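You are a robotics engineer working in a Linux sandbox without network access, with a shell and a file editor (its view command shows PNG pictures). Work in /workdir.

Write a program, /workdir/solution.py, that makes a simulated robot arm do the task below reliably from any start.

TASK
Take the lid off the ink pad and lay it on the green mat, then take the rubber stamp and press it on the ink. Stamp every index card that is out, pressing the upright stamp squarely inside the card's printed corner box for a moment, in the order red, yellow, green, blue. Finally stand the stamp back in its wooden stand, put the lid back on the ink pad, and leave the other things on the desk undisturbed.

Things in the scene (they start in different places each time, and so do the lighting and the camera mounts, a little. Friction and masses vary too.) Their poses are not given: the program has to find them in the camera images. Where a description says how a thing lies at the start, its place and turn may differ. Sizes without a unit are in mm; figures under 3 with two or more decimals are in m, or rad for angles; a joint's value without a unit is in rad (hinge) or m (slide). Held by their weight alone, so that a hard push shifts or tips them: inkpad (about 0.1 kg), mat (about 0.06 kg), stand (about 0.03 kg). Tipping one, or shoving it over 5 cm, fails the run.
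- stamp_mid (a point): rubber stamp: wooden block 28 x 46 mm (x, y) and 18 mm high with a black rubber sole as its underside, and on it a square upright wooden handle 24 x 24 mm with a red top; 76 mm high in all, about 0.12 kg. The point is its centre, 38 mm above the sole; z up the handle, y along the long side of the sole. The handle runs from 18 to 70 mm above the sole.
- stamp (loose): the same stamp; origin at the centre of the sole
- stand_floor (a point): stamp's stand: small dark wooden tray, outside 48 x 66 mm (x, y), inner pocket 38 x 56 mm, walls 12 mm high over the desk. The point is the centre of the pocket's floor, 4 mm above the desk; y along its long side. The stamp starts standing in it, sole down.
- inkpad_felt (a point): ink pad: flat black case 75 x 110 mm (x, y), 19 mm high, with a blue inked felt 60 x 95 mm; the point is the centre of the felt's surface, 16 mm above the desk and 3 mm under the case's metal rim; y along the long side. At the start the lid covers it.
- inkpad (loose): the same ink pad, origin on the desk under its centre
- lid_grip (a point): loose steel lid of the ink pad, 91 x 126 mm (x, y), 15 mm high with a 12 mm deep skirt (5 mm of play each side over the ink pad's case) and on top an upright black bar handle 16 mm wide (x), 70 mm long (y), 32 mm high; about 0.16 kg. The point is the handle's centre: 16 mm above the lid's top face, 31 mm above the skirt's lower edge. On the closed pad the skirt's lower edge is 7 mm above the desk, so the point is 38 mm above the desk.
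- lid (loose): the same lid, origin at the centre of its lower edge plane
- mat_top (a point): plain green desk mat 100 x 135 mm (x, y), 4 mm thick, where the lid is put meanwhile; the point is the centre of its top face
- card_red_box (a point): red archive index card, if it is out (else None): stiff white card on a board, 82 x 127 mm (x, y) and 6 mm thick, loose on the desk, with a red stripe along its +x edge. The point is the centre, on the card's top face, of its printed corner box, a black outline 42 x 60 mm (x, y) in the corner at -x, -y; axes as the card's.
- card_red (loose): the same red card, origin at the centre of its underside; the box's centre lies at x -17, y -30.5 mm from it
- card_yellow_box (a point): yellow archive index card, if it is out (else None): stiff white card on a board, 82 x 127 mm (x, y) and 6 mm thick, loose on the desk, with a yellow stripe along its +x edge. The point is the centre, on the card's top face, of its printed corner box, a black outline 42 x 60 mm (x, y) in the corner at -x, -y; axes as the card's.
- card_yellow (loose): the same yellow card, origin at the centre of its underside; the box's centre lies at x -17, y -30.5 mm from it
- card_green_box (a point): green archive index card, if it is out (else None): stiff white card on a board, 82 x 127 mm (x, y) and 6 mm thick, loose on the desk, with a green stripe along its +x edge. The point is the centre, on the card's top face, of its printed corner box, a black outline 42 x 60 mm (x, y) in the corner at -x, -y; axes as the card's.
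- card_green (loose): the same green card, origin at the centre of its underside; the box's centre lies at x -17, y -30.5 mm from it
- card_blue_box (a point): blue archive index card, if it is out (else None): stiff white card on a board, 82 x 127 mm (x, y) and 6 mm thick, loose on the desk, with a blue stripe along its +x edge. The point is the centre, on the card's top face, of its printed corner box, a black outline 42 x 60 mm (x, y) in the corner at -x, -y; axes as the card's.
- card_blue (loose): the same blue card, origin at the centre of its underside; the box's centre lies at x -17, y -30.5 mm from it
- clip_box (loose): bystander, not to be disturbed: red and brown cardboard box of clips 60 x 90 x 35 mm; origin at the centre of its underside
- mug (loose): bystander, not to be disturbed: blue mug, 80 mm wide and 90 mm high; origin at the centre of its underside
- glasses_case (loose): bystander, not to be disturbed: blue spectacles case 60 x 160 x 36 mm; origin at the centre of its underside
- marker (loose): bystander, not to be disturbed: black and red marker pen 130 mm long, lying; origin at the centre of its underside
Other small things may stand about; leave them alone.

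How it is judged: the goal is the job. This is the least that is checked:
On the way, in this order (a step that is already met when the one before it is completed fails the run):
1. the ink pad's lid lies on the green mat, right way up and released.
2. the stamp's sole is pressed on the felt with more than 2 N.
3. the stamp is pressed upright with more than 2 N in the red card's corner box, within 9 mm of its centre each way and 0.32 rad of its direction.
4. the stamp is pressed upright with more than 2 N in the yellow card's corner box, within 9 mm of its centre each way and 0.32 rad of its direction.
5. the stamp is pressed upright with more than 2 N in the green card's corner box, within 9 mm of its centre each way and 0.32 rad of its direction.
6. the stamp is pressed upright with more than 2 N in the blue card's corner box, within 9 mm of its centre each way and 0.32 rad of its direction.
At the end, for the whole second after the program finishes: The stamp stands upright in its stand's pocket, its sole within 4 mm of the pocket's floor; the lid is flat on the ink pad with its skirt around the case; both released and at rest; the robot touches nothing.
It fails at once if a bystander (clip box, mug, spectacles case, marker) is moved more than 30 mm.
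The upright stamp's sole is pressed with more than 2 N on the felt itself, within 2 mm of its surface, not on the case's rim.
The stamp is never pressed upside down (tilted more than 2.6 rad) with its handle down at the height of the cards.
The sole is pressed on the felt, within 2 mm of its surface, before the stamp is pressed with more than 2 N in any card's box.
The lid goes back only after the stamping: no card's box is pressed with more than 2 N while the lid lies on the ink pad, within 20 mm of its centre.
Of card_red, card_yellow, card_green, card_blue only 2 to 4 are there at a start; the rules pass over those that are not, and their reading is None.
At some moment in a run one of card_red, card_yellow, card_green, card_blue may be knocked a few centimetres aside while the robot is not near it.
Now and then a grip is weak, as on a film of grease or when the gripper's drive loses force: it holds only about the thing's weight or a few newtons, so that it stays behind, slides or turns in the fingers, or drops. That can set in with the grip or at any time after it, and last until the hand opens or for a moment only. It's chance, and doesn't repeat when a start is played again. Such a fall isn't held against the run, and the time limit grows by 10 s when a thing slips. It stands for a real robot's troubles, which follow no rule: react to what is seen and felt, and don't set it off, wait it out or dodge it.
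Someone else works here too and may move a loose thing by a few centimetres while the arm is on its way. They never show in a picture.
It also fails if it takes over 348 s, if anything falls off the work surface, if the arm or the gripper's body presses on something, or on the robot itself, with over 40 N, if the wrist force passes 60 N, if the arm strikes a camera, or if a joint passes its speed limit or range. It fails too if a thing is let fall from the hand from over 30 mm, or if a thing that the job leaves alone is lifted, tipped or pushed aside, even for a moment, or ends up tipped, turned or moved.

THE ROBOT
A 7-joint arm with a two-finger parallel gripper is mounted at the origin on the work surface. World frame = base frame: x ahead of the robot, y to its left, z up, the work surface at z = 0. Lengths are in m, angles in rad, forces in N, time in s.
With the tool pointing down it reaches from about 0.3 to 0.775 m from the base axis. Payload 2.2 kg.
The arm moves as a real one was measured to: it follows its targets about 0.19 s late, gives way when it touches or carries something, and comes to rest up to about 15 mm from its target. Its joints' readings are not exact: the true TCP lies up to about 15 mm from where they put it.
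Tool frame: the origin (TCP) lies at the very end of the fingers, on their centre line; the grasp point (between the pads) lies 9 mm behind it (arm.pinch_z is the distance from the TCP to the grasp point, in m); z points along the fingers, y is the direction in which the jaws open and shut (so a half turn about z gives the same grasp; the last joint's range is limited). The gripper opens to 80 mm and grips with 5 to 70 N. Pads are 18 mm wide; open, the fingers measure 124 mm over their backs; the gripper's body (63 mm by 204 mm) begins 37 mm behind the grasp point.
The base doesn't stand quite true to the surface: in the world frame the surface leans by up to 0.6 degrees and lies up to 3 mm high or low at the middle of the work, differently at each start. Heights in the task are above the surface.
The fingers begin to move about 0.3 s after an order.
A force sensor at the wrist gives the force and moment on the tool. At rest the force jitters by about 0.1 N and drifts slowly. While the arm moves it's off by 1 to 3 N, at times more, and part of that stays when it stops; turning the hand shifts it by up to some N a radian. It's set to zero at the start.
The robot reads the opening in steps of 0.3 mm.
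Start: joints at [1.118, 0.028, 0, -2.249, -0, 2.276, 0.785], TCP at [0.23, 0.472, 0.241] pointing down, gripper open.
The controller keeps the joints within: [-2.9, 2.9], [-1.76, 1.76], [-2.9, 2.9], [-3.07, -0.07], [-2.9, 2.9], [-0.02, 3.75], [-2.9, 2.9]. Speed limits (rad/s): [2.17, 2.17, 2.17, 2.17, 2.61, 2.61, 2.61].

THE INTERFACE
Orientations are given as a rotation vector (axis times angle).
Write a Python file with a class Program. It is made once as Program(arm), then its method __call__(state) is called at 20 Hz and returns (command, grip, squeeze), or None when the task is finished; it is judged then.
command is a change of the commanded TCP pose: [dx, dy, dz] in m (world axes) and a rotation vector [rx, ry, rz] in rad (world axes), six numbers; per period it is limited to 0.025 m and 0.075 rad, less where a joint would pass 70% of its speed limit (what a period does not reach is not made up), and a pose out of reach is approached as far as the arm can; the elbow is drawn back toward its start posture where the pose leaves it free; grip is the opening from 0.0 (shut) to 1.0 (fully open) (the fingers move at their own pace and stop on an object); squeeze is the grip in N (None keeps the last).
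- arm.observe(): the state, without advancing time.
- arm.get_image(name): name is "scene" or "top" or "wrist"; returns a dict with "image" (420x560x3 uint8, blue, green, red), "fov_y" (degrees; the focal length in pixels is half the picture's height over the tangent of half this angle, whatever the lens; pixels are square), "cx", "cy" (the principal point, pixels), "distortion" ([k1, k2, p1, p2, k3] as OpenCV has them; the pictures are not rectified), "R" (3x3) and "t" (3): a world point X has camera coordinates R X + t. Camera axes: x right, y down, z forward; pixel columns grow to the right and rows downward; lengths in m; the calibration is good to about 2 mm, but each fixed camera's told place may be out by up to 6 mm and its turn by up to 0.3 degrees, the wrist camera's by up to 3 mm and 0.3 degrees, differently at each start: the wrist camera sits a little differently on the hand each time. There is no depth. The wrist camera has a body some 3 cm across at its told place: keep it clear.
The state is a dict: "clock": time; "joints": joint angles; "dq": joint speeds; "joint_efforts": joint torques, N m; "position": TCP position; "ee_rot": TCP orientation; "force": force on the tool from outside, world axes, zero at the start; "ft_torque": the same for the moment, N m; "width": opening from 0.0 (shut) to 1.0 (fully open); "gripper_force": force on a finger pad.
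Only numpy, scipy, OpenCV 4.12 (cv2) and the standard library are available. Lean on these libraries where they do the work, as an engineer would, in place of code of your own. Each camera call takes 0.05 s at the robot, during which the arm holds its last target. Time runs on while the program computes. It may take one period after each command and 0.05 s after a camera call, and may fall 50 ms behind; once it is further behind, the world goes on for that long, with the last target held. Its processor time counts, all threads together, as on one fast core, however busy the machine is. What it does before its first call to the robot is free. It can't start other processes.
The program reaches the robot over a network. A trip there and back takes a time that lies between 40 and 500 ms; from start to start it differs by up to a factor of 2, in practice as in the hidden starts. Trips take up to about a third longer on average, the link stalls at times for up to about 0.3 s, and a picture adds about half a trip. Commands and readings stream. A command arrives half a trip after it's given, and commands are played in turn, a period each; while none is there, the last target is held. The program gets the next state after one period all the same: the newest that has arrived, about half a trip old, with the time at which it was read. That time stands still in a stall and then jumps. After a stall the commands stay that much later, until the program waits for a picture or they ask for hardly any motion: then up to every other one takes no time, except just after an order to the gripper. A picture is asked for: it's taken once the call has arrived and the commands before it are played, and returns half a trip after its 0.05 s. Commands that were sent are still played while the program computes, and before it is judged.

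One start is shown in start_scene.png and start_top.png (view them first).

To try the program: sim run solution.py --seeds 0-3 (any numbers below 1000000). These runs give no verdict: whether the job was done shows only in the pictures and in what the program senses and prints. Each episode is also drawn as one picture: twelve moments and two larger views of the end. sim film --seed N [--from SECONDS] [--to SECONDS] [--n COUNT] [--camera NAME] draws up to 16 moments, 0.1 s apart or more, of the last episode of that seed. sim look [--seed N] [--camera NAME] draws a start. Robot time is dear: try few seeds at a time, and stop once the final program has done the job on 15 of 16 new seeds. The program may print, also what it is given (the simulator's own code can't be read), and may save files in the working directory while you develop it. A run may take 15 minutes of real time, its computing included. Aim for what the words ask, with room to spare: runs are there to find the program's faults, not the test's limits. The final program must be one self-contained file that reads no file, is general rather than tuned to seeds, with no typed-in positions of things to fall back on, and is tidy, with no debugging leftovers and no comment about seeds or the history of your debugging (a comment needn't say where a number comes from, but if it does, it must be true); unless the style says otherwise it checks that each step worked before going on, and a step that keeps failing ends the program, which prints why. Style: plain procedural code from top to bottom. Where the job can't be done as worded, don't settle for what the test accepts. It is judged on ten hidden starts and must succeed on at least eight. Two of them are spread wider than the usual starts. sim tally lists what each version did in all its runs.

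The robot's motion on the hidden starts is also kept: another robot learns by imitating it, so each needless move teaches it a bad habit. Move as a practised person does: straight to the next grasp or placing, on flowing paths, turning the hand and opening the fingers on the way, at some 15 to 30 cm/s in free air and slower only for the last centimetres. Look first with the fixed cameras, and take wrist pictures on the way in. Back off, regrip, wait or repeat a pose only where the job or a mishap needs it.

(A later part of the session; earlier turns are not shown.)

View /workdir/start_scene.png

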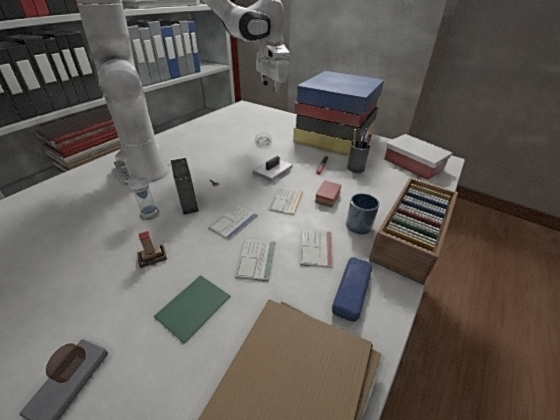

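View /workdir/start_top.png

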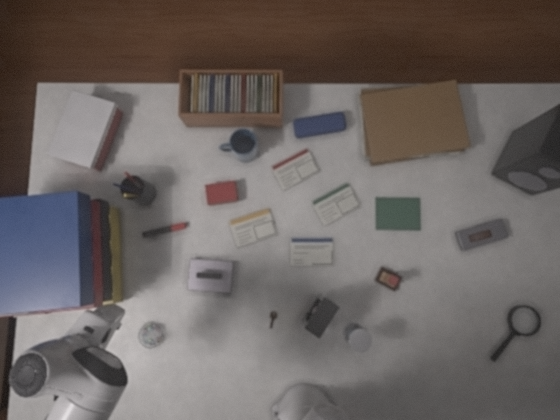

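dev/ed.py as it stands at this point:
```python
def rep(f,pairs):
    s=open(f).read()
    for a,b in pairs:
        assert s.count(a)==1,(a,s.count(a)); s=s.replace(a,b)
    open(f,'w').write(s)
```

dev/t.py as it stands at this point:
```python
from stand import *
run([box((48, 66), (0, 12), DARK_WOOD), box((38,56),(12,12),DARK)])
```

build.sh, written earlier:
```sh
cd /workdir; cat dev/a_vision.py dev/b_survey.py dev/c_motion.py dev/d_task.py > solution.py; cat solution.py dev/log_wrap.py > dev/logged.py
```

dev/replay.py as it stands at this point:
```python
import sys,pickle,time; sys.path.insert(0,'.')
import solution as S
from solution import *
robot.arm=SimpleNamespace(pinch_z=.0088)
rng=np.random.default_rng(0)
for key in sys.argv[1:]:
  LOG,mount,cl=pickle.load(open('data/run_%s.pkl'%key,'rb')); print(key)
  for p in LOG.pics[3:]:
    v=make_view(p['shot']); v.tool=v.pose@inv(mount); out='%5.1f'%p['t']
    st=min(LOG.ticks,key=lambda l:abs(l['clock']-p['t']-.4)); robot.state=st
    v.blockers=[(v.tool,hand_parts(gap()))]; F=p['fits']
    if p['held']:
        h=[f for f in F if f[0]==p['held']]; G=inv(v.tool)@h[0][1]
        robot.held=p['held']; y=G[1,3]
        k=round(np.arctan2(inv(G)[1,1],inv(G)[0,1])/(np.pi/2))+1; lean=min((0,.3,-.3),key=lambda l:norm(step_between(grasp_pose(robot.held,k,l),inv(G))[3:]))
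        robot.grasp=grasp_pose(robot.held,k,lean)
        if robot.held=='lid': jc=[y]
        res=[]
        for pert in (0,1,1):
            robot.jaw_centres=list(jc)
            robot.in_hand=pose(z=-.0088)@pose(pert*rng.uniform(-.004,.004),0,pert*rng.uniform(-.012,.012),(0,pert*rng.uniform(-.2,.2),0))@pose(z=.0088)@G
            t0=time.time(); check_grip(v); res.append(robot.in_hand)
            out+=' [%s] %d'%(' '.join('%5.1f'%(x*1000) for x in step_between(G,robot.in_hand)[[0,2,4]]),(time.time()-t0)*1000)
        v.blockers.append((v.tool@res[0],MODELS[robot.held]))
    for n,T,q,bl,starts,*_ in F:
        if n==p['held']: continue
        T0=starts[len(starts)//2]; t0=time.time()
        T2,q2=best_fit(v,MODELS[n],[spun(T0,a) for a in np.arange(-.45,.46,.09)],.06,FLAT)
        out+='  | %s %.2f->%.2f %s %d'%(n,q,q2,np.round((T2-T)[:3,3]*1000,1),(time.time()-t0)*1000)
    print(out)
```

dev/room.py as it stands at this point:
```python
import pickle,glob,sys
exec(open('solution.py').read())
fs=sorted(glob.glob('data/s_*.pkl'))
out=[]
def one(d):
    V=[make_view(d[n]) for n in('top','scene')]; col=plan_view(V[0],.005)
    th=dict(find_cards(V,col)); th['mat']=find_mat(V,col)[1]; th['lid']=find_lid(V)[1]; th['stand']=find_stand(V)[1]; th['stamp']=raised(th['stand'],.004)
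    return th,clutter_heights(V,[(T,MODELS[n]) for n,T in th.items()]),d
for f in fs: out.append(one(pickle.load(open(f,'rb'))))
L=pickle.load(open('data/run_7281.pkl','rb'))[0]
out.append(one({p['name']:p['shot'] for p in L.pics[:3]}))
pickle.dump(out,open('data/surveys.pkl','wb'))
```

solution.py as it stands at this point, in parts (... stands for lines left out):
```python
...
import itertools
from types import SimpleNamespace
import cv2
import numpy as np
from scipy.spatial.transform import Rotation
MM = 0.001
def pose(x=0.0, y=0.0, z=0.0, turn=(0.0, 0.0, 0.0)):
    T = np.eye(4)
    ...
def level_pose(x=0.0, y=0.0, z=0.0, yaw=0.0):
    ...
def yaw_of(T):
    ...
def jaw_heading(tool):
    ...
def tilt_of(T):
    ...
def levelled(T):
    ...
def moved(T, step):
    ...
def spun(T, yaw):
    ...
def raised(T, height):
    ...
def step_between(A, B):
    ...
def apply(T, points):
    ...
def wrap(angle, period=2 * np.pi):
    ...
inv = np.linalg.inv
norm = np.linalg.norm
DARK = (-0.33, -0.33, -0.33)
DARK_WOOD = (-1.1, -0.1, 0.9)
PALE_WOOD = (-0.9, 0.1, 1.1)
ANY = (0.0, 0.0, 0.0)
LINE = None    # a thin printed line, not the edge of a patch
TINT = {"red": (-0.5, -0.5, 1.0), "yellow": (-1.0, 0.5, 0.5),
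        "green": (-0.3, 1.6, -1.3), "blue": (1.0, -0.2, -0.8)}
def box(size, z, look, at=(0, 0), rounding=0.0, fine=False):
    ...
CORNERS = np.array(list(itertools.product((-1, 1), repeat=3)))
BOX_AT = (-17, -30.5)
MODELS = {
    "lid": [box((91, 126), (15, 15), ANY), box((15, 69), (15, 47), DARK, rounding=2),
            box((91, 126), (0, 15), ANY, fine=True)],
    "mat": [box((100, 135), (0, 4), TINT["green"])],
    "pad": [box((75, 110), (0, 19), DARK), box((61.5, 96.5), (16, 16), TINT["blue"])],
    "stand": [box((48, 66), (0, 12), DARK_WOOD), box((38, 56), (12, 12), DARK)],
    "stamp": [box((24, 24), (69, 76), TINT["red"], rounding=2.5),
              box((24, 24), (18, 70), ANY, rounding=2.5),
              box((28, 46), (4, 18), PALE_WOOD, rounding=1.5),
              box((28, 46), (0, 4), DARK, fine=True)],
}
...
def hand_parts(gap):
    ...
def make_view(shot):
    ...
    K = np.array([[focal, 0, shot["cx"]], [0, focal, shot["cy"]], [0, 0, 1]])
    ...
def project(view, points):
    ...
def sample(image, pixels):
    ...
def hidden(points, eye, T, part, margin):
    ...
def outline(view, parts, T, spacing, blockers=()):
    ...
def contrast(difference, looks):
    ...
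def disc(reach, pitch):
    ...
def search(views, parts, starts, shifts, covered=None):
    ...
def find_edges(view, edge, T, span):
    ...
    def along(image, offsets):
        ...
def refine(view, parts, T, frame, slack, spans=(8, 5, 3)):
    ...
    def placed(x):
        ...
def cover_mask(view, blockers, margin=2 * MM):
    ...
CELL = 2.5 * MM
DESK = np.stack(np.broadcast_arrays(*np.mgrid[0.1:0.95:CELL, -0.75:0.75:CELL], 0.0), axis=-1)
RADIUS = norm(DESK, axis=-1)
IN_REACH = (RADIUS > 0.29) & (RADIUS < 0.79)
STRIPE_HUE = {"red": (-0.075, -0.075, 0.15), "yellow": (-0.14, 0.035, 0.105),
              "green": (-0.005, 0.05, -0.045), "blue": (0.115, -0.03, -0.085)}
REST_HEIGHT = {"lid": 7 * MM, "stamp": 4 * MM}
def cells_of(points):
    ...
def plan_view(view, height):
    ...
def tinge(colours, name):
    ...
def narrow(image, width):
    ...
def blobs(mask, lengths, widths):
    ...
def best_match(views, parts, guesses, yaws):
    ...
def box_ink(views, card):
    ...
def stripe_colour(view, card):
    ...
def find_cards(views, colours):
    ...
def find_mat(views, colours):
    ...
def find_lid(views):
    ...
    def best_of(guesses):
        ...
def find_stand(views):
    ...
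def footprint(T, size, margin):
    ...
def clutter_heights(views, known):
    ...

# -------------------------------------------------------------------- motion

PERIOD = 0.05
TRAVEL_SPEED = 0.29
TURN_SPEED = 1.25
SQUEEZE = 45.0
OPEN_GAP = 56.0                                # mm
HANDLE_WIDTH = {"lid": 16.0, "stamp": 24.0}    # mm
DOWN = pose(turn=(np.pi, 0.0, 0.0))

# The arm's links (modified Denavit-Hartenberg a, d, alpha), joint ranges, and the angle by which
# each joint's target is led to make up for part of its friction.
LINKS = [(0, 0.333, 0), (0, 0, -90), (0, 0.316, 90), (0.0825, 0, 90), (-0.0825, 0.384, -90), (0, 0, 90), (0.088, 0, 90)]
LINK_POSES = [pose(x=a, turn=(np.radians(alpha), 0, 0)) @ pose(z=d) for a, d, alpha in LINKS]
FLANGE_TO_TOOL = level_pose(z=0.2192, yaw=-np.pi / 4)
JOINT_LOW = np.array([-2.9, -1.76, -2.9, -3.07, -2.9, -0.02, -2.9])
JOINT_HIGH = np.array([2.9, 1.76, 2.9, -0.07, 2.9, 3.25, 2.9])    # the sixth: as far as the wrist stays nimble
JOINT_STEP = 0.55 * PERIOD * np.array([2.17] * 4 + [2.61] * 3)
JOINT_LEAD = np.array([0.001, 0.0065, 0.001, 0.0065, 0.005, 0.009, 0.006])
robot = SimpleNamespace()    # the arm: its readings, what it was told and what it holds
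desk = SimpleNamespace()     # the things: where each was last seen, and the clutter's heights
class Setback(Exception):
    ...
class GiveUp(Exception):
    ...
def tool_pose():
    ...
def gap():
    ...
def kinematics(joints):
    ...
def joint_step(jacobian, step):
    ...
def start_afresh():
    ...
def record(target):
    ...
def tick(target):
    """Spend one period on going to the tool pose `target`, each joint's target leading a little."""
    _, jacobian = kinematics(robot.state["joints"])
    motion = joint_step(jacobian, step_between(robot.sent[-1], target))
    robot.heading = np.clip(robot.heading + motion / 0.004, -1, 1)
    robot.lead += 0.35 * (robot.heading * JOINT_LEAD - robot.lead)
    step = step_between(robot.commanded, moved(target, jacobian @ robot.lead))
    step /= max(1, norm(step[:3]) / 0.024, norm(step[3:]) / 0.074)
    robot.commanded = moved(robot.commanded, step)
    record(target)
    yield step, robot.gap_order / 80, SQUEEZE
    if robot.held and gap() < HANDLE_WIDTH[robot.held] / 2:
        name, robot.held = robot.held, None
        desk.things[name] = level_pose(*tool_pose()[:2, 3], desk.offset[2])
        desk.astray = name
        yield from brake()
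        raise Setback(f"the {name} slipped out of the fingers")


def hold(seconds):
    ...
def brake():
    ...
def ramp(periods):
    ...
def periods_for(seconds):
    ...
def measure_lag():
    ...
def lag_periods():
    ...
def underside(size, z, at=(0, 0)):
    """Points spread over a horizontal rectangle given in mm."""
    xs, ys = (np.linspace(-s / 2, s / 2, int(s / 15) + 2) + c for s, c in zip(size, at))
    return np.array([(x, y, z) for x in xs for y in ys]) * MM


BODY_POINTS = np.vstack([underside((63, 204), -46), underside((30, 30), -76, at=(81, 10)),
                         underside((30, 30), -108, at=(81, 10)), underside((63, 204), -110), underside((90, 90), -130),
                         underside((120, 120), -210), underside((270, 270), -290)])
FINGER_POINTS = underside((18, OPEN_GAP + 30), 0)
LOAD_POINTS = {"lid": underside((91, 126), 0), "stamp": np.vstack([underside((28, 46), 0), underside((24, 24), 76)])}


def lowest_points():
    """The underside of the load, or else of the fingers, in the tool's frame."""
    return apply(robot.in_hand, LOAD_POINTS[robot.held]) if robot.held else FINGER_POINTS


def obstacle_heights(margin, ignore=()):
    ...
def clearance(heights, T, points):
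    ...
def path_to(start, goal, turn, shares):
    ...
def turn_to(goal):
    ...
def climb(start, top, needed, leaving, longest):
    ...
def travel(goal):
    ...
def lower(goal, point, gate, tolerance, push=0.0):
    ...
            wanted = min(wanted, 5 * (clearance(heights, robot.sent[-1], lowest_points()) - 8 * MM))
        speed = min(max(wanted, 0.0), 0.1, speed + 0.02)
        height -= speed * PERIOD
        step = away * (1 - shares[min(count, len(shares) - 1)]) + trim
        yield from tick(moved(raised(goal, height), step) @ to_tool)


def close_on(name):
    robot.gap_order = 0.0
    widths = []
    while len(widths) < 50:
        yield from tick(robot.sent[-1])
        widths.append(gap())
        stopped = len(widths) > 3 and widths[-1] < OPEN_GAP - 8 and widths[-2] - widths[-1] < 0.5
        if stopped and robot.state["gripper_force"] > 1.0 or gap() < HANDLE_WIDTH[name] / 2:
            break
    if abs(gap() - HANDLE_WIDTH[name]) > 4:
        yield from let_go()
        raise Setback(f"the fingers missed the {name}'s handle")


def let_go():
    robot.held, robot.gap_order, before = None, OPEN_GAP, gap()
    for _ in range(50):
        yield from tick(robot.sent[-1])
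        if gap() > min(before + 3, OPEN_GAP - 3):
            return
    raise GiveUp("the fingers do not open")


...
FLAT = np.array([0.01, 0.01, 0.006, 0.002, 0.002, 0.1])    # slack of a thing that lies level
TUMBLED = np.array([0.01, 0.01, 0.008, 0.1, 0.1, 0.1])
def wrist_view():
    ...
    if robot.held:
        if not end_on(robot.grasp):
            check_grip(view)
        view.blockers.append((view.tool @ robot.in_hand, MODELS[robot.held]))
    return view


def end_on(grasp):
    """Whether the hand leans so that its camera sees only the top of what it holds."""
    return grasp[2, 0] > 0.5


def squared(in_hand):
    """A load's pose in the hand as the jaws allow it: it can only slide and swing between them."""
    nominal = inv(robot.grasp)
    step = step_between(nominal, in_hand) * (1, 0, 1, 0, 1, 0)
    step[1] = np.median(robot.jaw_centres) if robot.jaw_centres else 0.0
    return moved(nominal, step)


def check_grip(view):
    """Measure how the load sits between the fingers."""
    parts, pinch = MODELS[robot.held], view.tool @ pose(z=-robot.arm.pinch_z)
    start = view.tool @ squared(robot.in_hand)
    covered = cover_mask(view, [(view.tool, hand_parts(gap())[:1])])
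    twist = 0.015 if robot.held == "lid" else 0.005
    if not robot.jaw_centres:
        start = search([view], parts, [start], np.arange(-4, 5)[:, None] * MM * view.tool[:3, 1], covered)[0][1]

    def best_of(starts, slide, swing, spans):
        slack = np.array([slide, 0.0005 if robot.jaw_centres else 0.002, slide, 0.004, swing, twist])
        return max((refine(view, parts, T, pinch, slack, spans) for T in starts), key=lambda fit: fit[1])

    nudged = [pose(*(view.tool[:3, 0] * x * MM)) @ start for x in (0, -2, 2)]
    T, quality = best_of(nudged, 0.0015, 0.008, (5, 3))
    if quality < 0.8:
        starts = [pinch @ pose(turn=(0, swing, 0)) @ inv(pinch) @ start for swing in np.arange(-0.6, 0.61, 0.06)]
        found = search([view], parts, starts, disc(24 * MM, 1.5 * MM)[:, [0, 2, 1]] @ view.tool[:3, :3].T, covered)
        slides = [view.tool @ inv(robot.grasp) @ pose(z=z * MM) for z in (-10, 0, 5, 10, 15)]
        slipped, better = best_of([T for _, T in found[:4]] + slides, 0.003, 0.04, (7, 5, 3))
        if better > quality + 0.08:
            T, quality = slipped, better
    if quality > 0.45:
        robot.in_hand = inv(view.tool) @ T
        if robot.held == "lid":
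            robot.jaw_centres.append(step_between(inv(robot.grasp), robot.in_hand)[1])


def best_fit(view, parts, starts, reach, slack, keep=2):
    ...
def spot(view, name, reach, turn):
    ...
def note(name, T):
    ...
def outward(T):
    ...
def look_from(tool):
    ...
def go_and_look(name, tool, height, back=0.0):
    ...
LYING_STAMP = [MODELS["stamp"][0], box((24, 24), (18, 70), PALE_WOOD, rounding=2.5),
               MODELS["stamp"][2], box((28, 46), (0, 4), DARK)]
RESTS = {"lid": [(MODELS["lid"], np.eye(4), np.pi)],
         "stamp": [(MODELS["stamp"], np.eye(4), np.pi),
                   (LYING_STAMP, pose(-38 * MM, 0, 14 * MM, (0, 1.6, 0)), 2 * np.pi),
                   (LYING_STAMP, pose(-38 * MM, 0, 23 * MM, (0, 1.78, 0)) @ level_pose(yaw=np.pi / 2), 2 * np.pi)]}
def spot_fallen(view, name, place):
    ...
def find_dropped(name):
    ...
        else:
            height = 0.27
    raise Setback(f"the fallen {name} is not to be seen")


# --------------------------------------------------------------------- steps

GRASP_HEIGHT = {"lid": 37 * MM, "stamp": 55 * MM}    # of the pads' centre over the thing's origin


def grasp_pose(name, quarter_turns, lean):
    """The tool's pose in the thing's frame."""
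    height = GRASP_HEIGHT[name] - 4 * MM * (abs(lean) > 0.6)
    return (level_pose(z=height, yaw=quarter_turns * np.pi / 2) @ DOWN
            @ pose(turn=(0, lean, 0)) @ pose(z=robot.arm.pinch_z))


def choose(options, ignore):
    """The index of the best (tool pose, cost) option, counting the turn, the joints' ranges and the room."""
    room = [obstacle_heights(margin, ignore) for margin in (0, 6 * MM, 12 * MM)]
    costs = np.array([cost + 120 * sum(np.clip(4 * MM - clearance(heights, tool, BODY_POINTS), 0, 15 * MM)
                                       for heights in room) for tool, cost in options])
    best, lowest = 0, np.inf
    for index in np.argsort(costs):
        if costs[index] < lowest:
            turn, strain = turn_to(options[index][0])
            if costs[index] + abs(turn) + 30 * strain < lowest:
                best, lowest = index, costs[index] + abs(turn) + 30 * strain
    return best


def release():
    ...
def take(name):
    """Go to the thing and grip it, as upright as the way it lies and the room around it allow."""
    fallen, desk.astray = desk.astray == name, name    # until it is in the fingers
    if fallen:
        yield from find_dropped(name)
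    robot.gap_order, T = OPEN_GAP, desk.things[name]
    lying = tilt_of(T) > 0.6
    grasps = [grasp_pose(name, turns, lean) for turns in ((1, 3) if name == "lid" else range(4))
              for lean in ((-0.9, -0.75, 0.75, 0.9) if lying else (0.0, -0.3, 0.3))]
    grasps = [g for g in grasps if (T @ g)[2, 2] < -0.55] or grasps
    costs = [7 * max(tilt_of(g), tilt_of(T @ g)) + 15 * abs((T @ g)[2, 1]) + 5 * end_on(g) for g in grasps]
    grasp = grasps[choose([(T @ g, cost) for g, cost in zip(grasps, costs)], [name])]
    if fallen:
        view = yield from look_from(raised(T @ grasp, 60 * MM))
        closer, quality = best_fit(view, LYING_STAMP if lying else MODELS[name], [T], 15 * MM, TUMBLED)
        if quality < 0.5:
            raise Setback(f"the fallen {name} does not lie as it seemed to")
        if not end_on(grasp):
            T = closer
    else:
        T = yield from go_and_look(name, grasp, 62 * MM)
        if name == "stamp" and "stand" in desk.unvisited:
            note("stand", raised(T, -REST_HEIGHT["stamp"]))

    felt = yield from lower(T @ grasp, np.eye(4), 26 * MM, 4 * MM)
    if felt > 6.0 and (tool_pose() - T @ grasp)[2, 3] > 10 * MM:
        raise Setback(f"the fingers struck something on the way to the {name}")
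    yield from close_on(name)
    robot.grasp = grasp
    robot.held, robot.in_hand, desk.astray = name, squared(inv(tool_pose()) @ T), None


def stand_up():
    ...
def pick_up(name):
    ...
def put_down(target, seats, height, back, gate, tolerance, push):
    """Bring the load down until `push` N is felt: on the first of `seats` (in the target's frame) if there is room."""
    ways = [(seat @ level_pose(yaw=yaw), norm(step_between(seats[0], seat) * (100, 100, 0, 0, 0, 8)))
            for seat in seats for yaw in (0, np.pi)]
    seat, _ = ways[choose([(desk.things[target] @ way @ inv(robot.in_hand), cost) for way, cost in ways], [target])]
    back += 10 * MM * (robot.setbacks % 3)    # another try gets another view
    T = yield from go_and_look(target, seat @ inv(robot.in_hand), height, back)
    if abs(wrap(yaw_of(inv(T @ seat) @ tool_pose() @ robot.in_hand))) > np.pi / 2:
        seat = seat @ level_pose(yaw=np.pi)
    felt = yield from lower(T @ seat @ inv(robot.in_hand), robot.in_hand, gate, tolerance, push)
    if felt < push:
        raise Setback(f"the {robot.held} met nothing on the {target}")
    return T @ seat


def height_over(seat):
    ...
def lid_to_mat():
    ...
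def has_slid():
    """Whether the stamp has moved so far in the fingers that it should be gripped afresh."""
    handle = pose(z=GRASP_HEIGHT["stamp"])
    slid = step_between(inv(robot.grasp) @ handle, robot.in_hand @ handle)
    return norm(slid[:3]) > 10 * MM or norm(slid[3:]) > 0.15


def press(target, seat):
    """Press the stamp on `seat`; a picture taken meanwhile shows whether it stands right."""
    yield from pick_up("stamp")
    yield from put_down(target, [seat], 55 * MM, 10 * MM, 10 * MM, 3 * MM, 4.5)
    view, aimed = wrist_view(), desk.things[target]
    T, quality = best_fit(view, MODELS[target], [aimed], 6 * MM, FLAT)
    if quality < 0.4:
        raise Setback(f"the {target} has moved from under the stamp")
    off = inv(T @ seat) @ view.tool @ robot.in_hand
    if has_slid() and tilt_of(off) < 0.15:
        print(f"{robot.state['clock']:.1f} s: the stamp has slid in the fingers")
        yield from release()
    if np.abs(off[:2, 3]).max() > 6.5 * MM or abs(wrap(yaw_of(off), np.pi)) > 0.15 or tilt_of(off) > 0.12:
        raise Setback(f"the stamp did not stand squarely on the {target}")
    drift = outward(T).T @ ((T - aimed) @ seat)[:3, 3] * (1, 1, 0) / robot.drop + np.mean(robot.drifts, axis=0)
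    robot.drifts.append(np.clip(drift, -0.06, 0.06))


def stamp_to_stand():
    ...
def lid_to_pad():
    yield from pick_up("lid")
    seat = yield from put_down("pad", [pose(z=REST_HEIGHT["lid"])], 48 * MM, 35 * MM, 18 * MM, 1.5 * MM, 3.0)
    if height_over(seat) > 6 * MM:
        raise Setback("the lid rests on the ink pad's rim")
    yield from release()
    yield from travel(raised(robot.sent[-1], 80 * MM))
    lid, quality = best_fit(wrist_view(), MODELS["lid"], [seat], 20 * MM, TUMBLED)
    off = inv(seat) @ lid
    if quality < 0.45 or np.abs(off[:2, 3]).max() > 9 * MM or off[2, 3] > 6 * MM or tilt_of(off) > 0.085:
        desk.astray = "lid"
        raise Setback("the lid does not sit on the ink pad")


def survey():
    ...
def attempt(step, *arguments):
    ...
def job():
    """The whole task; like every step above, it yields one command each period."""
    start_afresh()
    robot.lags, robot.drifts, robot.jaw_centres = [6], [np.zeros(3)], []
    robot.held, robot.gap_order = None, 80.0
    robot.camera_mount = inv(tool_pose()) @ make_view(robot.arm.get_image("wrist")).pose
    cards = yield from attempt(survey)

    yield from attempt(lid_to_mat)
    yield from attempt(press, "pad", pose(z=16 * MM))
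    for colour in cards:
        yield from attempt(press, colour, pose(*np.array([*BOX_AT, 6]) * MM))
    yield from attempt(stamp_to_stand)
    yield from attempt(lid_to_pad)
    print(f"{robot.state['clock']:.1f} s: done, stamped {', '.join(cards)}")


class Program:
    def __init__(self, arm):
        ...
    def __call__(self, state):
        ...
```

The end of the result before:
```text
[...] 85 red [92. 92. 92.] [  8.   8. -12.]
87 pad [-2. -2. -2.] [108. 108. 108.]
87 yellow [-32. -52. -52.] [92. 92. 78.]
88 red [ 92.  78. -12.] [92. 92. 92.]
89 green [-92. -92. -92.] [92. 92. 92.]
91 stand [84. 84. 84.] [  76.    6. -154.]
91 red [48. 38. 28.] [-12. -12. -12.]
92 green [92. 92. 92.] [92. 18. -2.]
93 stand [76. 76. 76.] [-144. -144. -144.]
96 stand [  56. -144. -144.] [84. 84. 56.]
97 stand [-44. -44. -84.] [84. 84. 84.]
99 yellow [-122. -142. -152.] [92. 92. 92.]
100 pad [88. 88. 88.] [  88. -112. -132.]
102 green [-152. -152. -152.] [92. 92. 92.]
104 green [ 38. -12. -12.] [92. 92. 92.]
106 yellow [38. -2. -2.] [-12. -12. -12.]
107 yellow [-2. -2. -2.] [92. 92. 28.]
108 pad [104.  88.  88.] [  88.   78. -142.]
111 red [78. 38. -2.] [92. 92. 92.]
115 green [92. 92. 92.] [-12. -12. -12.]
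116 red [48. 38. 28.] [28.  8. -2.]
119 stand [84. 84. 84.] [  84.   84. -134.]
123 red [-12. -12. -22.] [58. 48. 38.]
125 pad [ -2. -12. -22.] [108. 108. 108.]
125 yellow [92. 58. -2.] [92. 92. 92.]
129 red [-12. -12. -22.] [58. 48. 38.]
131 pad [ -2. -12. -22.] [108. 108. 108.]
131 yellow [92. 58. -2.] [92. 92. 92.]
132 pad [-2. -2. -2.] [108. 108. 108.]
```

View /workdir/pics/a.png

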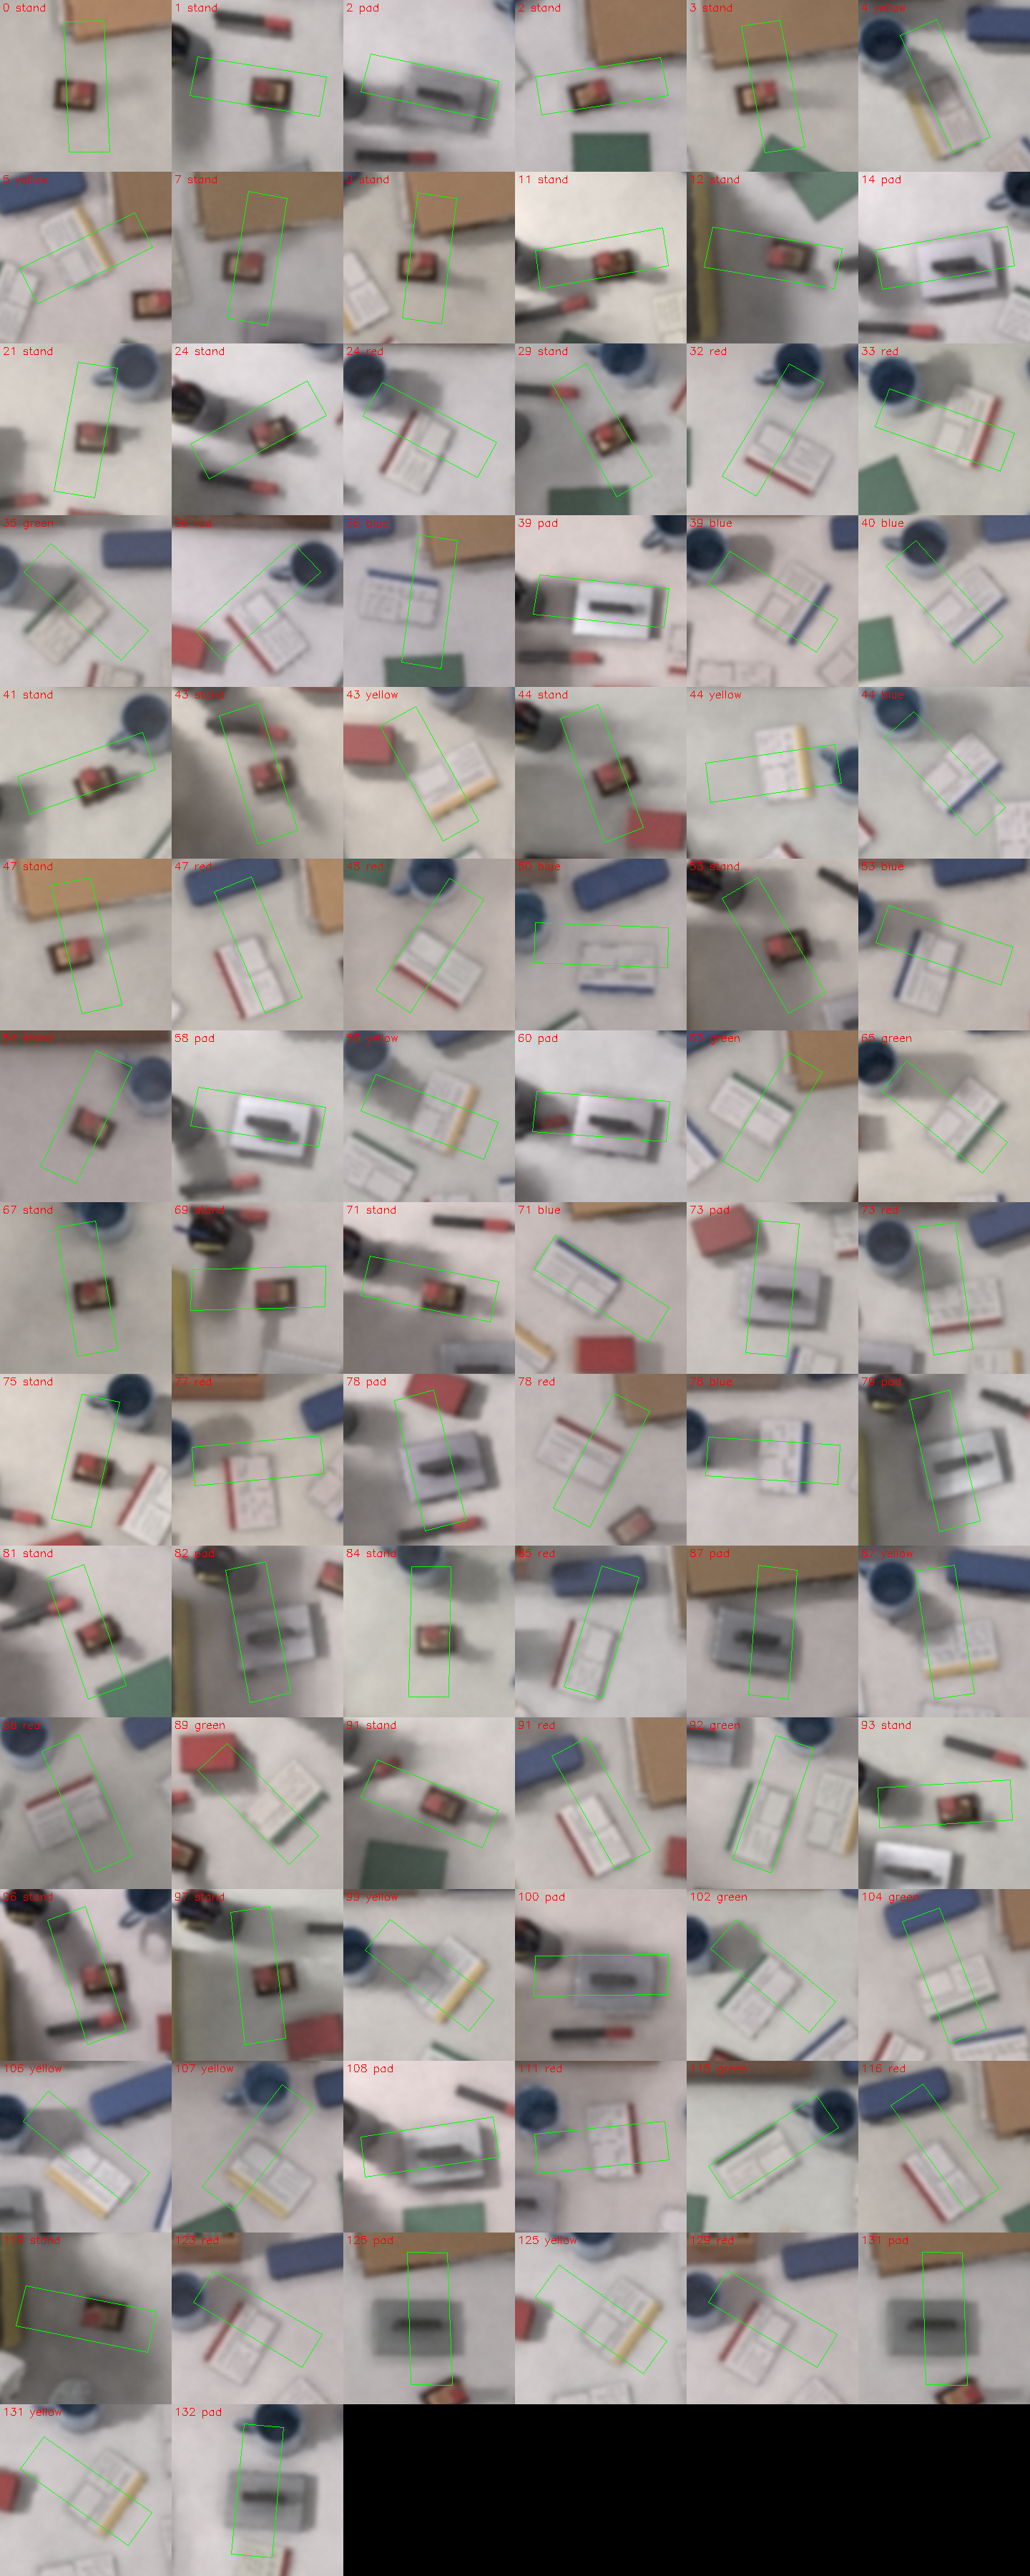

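```bash
cd /workdir && cp -r dev dev_v15 && python3 - <<'E'
import sys; sys.path.insert(0,'dev')
from ed import rep
rep('dev/c_motion.py',[
("""OPEN_GAP = 56.0                                # mm
HANDLE_WIDTH = {"lid": 16.0, "stamp": 24.0}    # mm
""",""),
("gap() < HANDLE_WIDTH[robot.held] / 2:","gap() < robot.handle - 8:"),
("FINGER_POINTS = underside((18, OPEN_GAP + 30), 0)\n",""),
("if robot.held else FINGER_POINTS","if robot.held else underside((18, robot.gap_order + 30), 0)"),
("def close_on(name):",'''def open_gap():
    """The opening in mm with which the fingers pass the handle."""
    return max(robot.handle + 10, 56)


def close_on(name):'''),
("widths[-1] < OPEN_GAP - 8","widths[-1] < open_gap() - 7"),
("or gap() < HANDLE_WIDTH[name] / 2:","or gap() < robot.handle - 8:"),
("abs(gap() - HANDLE_WIDTH[name]) > 4","abs(gap() - robot.handle) > 4"),
("None, OPEN_GAP, gap()","None, open_gap(), gap()"),
("OPEN_GAP - 3)","open_gap() - 3)"),
])
rep('dev/d_task.py',[
("def end_on(grasp):",'''def measure_hand():
    """Note where the wrist camera sits on the hand, and where it sees the middle between the open fingers."""
    view, tool = make_view(robot.arm.get_image("wrist")), tool_pose()
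    view.blockers, tips = [], [box((19, 12), (-19, 0), DARK, at=(0, y)) for y in (-48.5, 47.5)]
    _, T = search([view], tips, [tool], disc(6 * MM, MM) @ tool[:3, :3].T)[0]
    T, _ = refine(view, tips, T, T, np.array([0.002, 0.002, 0.002, 0.001, 0.001, 0.001]), (5, 3))
    robot.camera_mount, robot.jaw_centres = inv(tool) @ view.pose, [np.clip((inv(tool) @ T)[1, 3], -4 * MM, 4 * MM)]


def end_on(grasp):'''),
("np.median(robot.jaw_centres) if robot.jaw_centres else 0.0","np.median(robot.jaw_centres[1:] or robot.jaw_centres)"),
("""    twist = 0.015 if robot.held == "lid" else 0.005
    if not robot.jaw_centres:
""","""    twist, first = 0.015 if robot.held == "lid" else 0.005, len(robot.jaw_centres) == 1
    if first:
"""),
("0.0005 if robot.jaw_centres else 0.002","0.002 if first else 0.0005"),
("""GRASP_HEIGHT = {"lid": 37 * MM, "stamp": 55 * MM}    # of the pads' centre over the thing's origin
""","""GRASP_HEIGHT = {"lid": 37 * MM, "stamp": 55 * MM}    # of the pads' centre over the thing's origin
HANDLE_SIZE = {"lid": (16, 70), "stamp": (24, 24)}    # mm
"""),
('''def choose(options, ignore):
    """The index of the best (tool pose, cost) option, counting the turn, the joints' ranges and the room."""
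    room = [obstacle_heights(margin, ignore) for margin in (0, 6 * MM, 12 * MM)]
    costs = np.array([cost + 120 * sum(np.clip(4 * MM - clearance(heights, tool, BODY_POINTS), 0, 15 * MM)
                                       for heights in room) for tool, cost in options])
''','''def crowding(tools, ignore):
    """For each tool pose, a cost for the hand's body coming near the things around it."""
    room = [obstacle_heights(margin, ignore) for margin in (0, 6 * MM, 12 * MM)]
    gaps = np.array([[clearance(heights, tool, BODY_POINTS) for heights in room] for tool in tools])
    return 120 * np.clip(4 * MM - gaps, 0, 15 * MM).sum(axis=1)


def lid_turns():
    """The quarter turns for gripping the lid's handle: across it, or end to end if that gives the hand more room."""
    places = [desk.things["lid"]] + [raised(T, 4 * MM) for name, T in desk.things.items() if name in ("mat", "pad")]
    costs = crowding([T @ grasp_pose("lid", turns, 0.0) for T in places for turns in range(4)], ["lid"])
    end_to_end, across = costs.reshape(-1, 2, 2).min(axis=1).max(axis=0)
    return (0, 2) if end_to_end + 0.5 < across else (1, 3)


def choose(options, ignore):
    """The index of the best (tool pose, cost) option, counting the turn, the joints' ranges and the room."""
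    costs = crowding([tool for tool, _ in options], ignore) + [cost for _, cost in options]
'''),
("    robot.gap_order, T = OPEN_GAP, desk.things[name]\n","    T = desk.things[name]\n"),
("""((1, 3) if name == "lid" else range(4))""","""(lid_turns() if name == "lid" else range(4))"""),
("""    grasp = grasps[choose([(T @ g, cost) for g, cost in zip(grasps, costs)], [name])]
""","""    robot.grasp = grasp = grasps[choose([(T @ g, cost) for g, cost in zip(grasps, costs)], [name])]
    robot.handle = round(np.abs(grasp[:2, 1]) @ HANDLE_SIZE[name])
    robot.gap_order = max(robot.gap_order, open_gap())
"""),
("""    felt = yield from lower(T @ grasp, np.eye(4), 26 * MM, 4 * MM)
""","""    robot.gap_order, play = open_gap(), (open_gap() - robot.handle) * MM / 2
    felt = yield from lower(T @ inv(squared(inv(grasp))), np.eye(4), 26 * MM, min(0.3 * play, 4 * MM))
"""),
("    robot.grasp = grasp\n    robot.held","    robot.held"),
("(100, 100, 0, 0, 0, 8)","(100, 100, 0, 0, 0, 2)"),
('''def press(target, seat):
    """Press the stamp on `seat`; a picture taken meanwhile shows whether it stands right."""
    yield from pick_up("stamp")
    yield from put_down(target, [seat], 55 * MM, 10 * MM, 10 * MM, 3 * MM, 4.5)
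    view, aimed = wrist_view(), desk.things[target]
''','''def press(target, seats):
    """Press the stamp on one of `seats`; a picture taken meanwhile shows whether it stands right."""
    yield from pick_up("stamp")
    place = yield from put_down(target, seats, 55 * MM, 10 * MM, 10 * MM, 3 * MM, 4.5)
    view, aimed = wrist_view(), desk.things[target]
    seat = inv(aimed) @ place
'''),
("""    if height_over(seat) > 6 * MM:
        raise Setback("the lid rests on the ink pad's rim")
""","""    if height_over(seat) > (6 if robot.setbacks < 2 else 15) * MM:    # at last: let it settle, and see
        raise Setback("the lid stops short of its seat on the ink pad")
"""),
("""    robot.lags, robot.drifts, robot.jaw_centres = [6], [np.zeros(3)], []
""","""    robot.lags, robot.drifts = [6], [np.array([0.008, 0.025, 0.0])]    # first guesses, measured as the job goes on
"""),
("""    robot.camera_mount = inv(tool_pose()) @ make_view(robot.arm.get_image("wrist")).pose
""","""    measure_hand()
"""),
("""attempt(press, "pad", pose(z=16 * MM))""","""attempt(press, "pad", [level_pose(z=16 * MM, yaw=yaw) for yaw in (0, np.pi / 2)])"""),
("""attempt(press, colour, pose(*np.array([*BOX_AT, 6]) * MM))""","""attempt(press, colour, [pose(*np.array([*BOX_AT, 6]) * MM)])"""),
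])
E
sh dev/build.sh; python3 -c "import solution"; awk 'length>120' solution.py; grep -n "OPEN_GAP\|HANDLE_WIDTH\|FINGER_P" solution.py
cat > /tmp/t.py <<'E'
import pickle
exec(open('solution.py').read())
S=pickle.load(open('data/surveys.pkl','rb'))
robot.held=None; robot.arm=SimpleNamespace(pinch_z=.009); desk.offset=np.zeros(3); n=[]
for k,(th,h,d) in enumerate(S):
    desk.things,desk.clutter=th,h
    if lid_turns()==(0,2): n.append(k)
print(len(n),len(S),n)
E
python3 /tmp/t.py
# dev build: always end to end, with a picture just before closing to measure the play left
python3 - <<'E'
s=open('dev/logged.py').read()
s+='''
lid_turns=lambda:(0,2)
_close=close_on
def close_on(name):
    if name=="lid":
        v=wrist_view(); T,q=refine(v,MODELS["lid"],desk.things["lid"],desk.things["lid"],FLAT)
        _p("     PLAY q%.2f"%q,_mm(step_between(inv(robot.grasp),inv(v.tool)@T)),"centres",np.round(np.array(robot.jaw_centres)*1000,1))
    yield from _close(name)
'''
open('dev/ends.py','w').write(s)
E
sim run dev/ends.py --seeds 1009,112 | tee out.txt
```

```text
46 133 [5, 8, 10, 12, 16, 21, 23, 24, 27, 35, 56, 62, 63, 66, 69, 71, 72, 73, 75, 78, 79, 81, 82, 84, 86, 87, 88, 91, 92, 94, 99, 102, 103, 106, 111, 113, 119, 121, 123, 124, 125, 127, 129, 130, 131, 132]
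seed 1009: ran (65.72 s, 2.57 s of it while the program computed)
  peaks (forces smoothed over 0.04 s; joint_speed as a share of its limit): {'wrist_N': 8.91, 'joint_speed': 0.4}; upsets: ['card_red knocked at 8.3 s', 'mat was moved 32 mm at 9.2 s']
  printed:
      3.9 lid q0.92 d[7.7 -4.3 6.1 -1 -0 5]
      6.3      PLAY q0.78 2.2 -1.1 11.5 -5 11 3 centres [-1.4]
      6.9      gripped lid 69.4 0.2 0.0 0.5 5 7 4 lean 0.00 across
     10.4 mat q0.97 d[-33.9 -20.7 -10.4 0 0 1] hand[0.3 -0.1 0.6 1 15 5]
     12.5      lower 2.1s lag 4 felt 3.2 1.8 0.3 3.8 3 4 -5
     15.6 stamp q0.84 d[4.3 5.3 0.7 -1 -0 -72]
     18.0      gripped stamp 23.6 0.7 -1.2 -0.2 9 1 1 lean 0.00 across
     20.6 pad q0.82 d[10.8 -6.8 0.2 -0 0 -12] hand[-1.0 -0.3 -0.8 -0 2 -1]
     24.8      lower 4.2s lag 4 felt 4.8 2.1 -1.2 -10.5 -14 1 -5
     25.1 pad q0.95 d[-1.2 -0.1 -0.3 -0 0 -3] hand[-2.0 -0.4 -12.6 1 5 -0] OFF[2.4 -0.5 1.5] -0.003
    25.1 s: the stamp has slid in the fingers
     27.0 stamp q0.82 d[0.5 -1.5 -0.4 -1 -0 -19]
     29.7      gripped stamp 23.6 0.9 0.2 1.3 -6 4 0 lean 0.00 across
     32.0 red q0.87 d[44.9 -34.4 3.2 -0 -0 167] hand[-1.0 -0.7 2.1 1 7 -1]
     33.2 red q0.89 d[-0.2 -2.9 -1.7 -0 -0 6] hand[-1.1 -0.8 2.4 1 11 -1]
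     35.5      lower 2.3s lag 4 felt 5.0 0.5 0.1 1.2 -10 -0 0
     35.8 red q0.89 d[-0.1 2.0 3.3 -0 -0 9] hand[-1.4 -1.1 2.7 3 12 -2] OFF[1.7 0.5 -2.5] -0.012
     38.4 green q1.00 d[0.0 -0.6 -2.1 0 0 8] hand[-1.1 -0.8 2.6 1 13 -2]
     40.4      lower 2.1s lag 5 felt 6.2 0.8 -0.1 1.5 -5 4 -1
     40.7 green q1.00 d[0.4 -0.6 0.6 0 0 3] hand[-1.0 -0.9 2.1 3 7 -1] OFF[0.7 -0.0 1.4] -0.005
     42.5 blue q1.00 d[2.7 -0.7 -0.7 0 -0 10] hand[-0.9 -0.6 2.1 0 9 -1]
     44.8      lower 2.2s lag 5 felt 5.4 0.5 -0.2 2.5 6 3 -1
     45.0 blue q1.00 d[0.2 -0.7 0.5 -0 -0 5] hand[-1.2 -0.7 2.3 1 7 -2] OFF[0.2 0.3 1.8] -0.006
     47.2 stand q1.00 d[1.4 0.7 0.8 -0 -0 7] hand[-1.2 -0.5 2.6 1 14 -1]
     49.8      lower 2.6s lag 4 felt 3.5 -1.3 0.7 0.9 8 3 -1
     53.2 lid q0.94 d[-1.6 -1.2 -0.2 -0 2 2]
     55.5      PLAY q0.86 -0.4 1.2 13.0 -0 3 -3 centres [-1.4 -0.1]
     56.1      gripped lid 69.4 1.0 -0.4 1.8 0 3 -4 lean 0.00 across
     59.7 pad q0.93 d[-0.3 0.7 0.3 0 0 -2] hand[-1.0 -0.1 2.3 1 -5 -4]
     62.5      lower 2.8s lag 5 felt 3.4 0.5 0.3 -0.2 -12 1 -8
     64.3 lid q0.97 d[1.7 -1.1 -0.7 -13 -9 2]
    64.3 s: done, stamped red, green, blue
    log 7281 drift 2.2 34.6 0.0
seed 112: ran (67.87 s, 2.72 s of it while the program computed)
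  peaks (forces smoothed over 0.04 s; joint_speed as a share of its limit): {'wrist_N': 7.48, 'joint_speed': 0.45}; upsets: ['card_red knocked at 52.0 s']
  printed:
      3.4 lid q0.72 d[10.3 -11.0 0.7 -0 -1 36]
      6.1      PLAY q0.51 0.2 2.8 12.0 2 9 3 centres [2.7]
      6.8      gripped lid 69.1 0.9 0.1 0.6 0 8 10 lean 0.00 across
     10.4 mat q0.95 d[-9.9 -7.5 -1.1 -0 -0 21] hand[-0.6 2.9 0.2 3 15 16]
     12.5      lower 2.1s lag 4 felt 4.1 1.5 -0.4 2.7 -3 3 -2
     16.5 stamp q0.88 d[4.8 0.4 1.1 -0 -0 12]
     18.9      gripped stamp 23.6 1.1 -0.0 1.7 -1 6 3 lean 0.00 across
     20.6 pad q0.96 d[2.9 -3.2 -0.0 -0 -1 4] hand[-1.1 2.6 2.7 1 9 -1]
     23.0      lower 2.4s lag 7 felt 4.8 0.2 -0.0 1.2 -14 -0 -4
     23.4 pad q0.96 d[-1.0 -0.7 0.5 -0 -1 -1] hand[-1.5 2.3 3.4 2 14 -1] OFF[0.7 1.3 -0.0] -0.004
     26.7 red q0.91 d[-3.3 -3.9 1.7 -0 -0 10] hand[-1.5 2.3 3.9 2 16 -1]
     28.9      lower 2.2s lag 5 felt 5.1 0.4 2.1 0.9 6 12 -3
     29.2 red q0.90 d[0.3 0.2 2.0 -0 -0 4] hand[-1.0 2.3 2.9 2 13 -1] OFF[-1.3 0.1 -0.1] -0.005
     31.8 yellow q1.00 d[-4.1 2.6 -0.1 0 -0 18] hand[-0.7 2.5 3.1 1 72 -1]
     34.1      lower 2.3s lag 5 felt 7.4 0.2 -0.7 0.1 -9 5 -2
     34.4 yellow q0.95 d[0.5 0.2 -0.0 0 -1 1] hand[-0.5 2.1 2.5 2 70 -1] OFF[0.7 -0.5 0.8] -0.003
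     37.0 green q0.99 d[-3.9 -3.2 -0.1 -0 0 4] hand[-0.9 2.1 3.3 -0 69 -0]
     39.3      lower 2.2s lag 5 felt 4.8 0.3 -0.8 2.7 -2 4 0
     39.8 green q0.97 d[-0.3 0.2 0.2 -0 0 1] hand[-0.9 2.0 3.3 -0 71 -0] OFF[-0.2 -1.1 2.4] 0.002
     42.2 blue q1.00 d[-2.4 -3.0 -0.9 -0 -0 14] hand[-0.9 2.2 3.5 1 72 -0]
     44.4      lower 2.3s lag 5 felt 5.9 1.0 -0.9 1.5 3 2 7
     44.8 blue q1.00 d[0.0 0.7 0.2 -0 -0 -4] hand[-0.5 2.1 3.3 1 68 -0] OFF[-1.2 -0.5 1.5] 0.012
     47.2 stand q0.98 d[-2.4 4.0 -2.0 -0 -0 20] hand[-0.7 2.1 3.2 1 66 -1]
     50.7      lower 3.5s lag 4 felt 3.2 0.8 0.1 0.8 -6 -5 -0
     55.8 lid q0.86 d[-0.3 -1.0 -0.4 -0 1 -0]
     57.6      PLAY q0.74 -0.2 3.0 13.8 4 3 10 centres [2.7 2.9]
     58.3      gripped lid 69.1 1.1 -0.7 1.3 -0 3 -0 lean 0.00 across
     61.9 pad q0.98 d[-0.0 0.5 0.9 0 1 1] hand[-0.8 3.2 1.7 0 20 -4]
     64.8      lower 2.9s lag 5 felt 3.5 1.1 1.0 0.5 -11 -4 -2
     66.5 lid q0.56 d[1.8 0.7 -1.1 14 7 5]
    66.5 s: done, stamped red, yellow, green, blue
    log 6623 drift -0.5 27.9 0.0
seed 112 drawn, picture: /workdir/pics/film_175_112.png
seed 1009 drawn, picture: /workdir/pics/film_175_1009.png
2 run
```

View /workdir/pics/film_175_1009.png

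```bash
cd /workdir && sim film --seed 1009 --camera wrist --from 52 --to 65.5 --n 16
```

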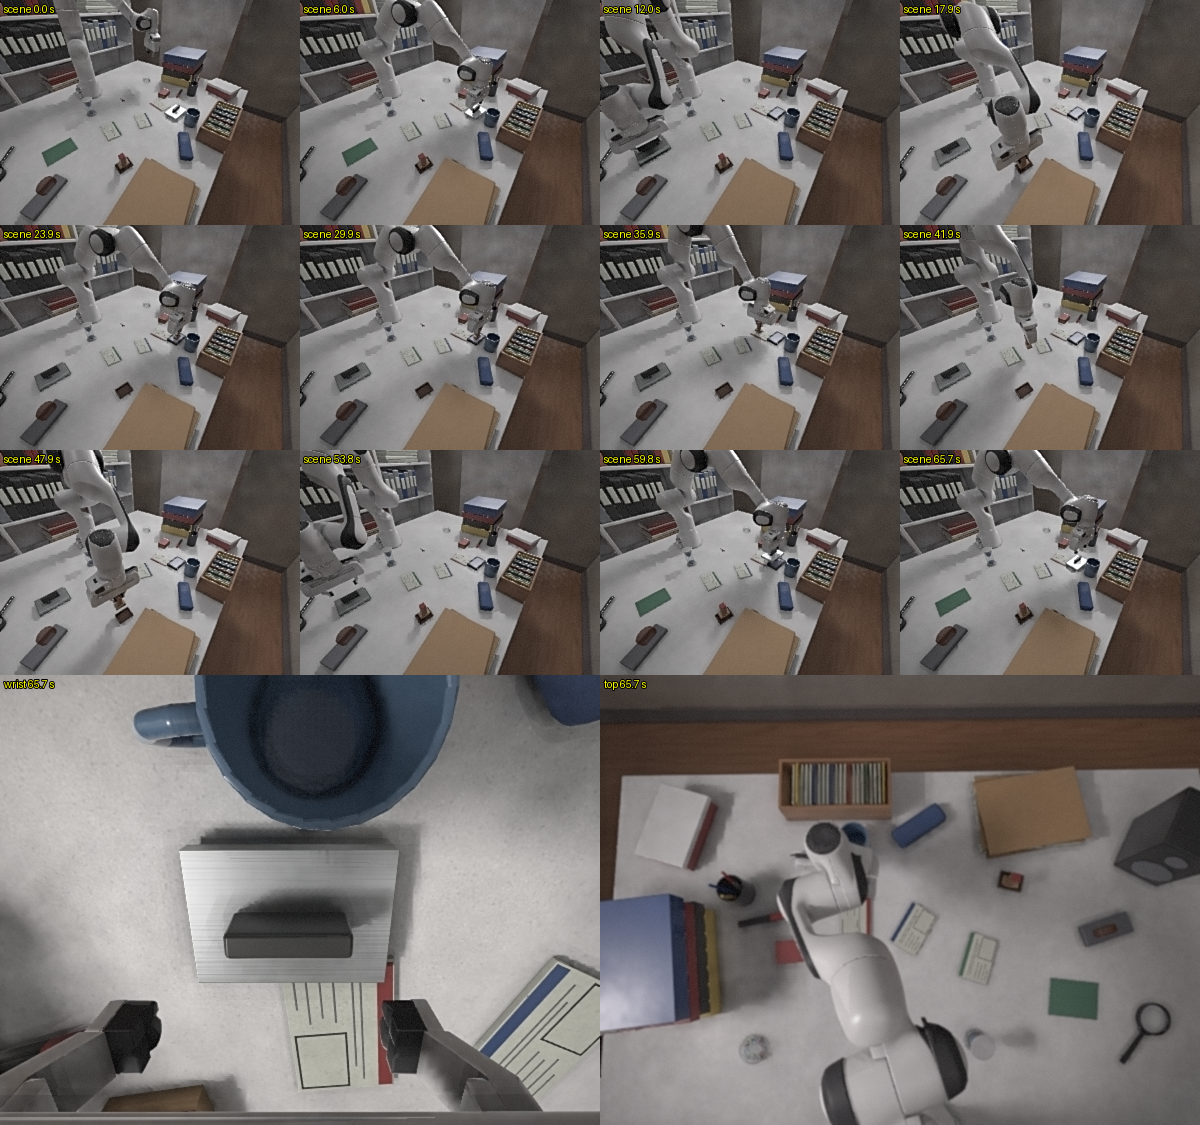

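```text
picture: /workdir/pics/part_18_1009.png
```

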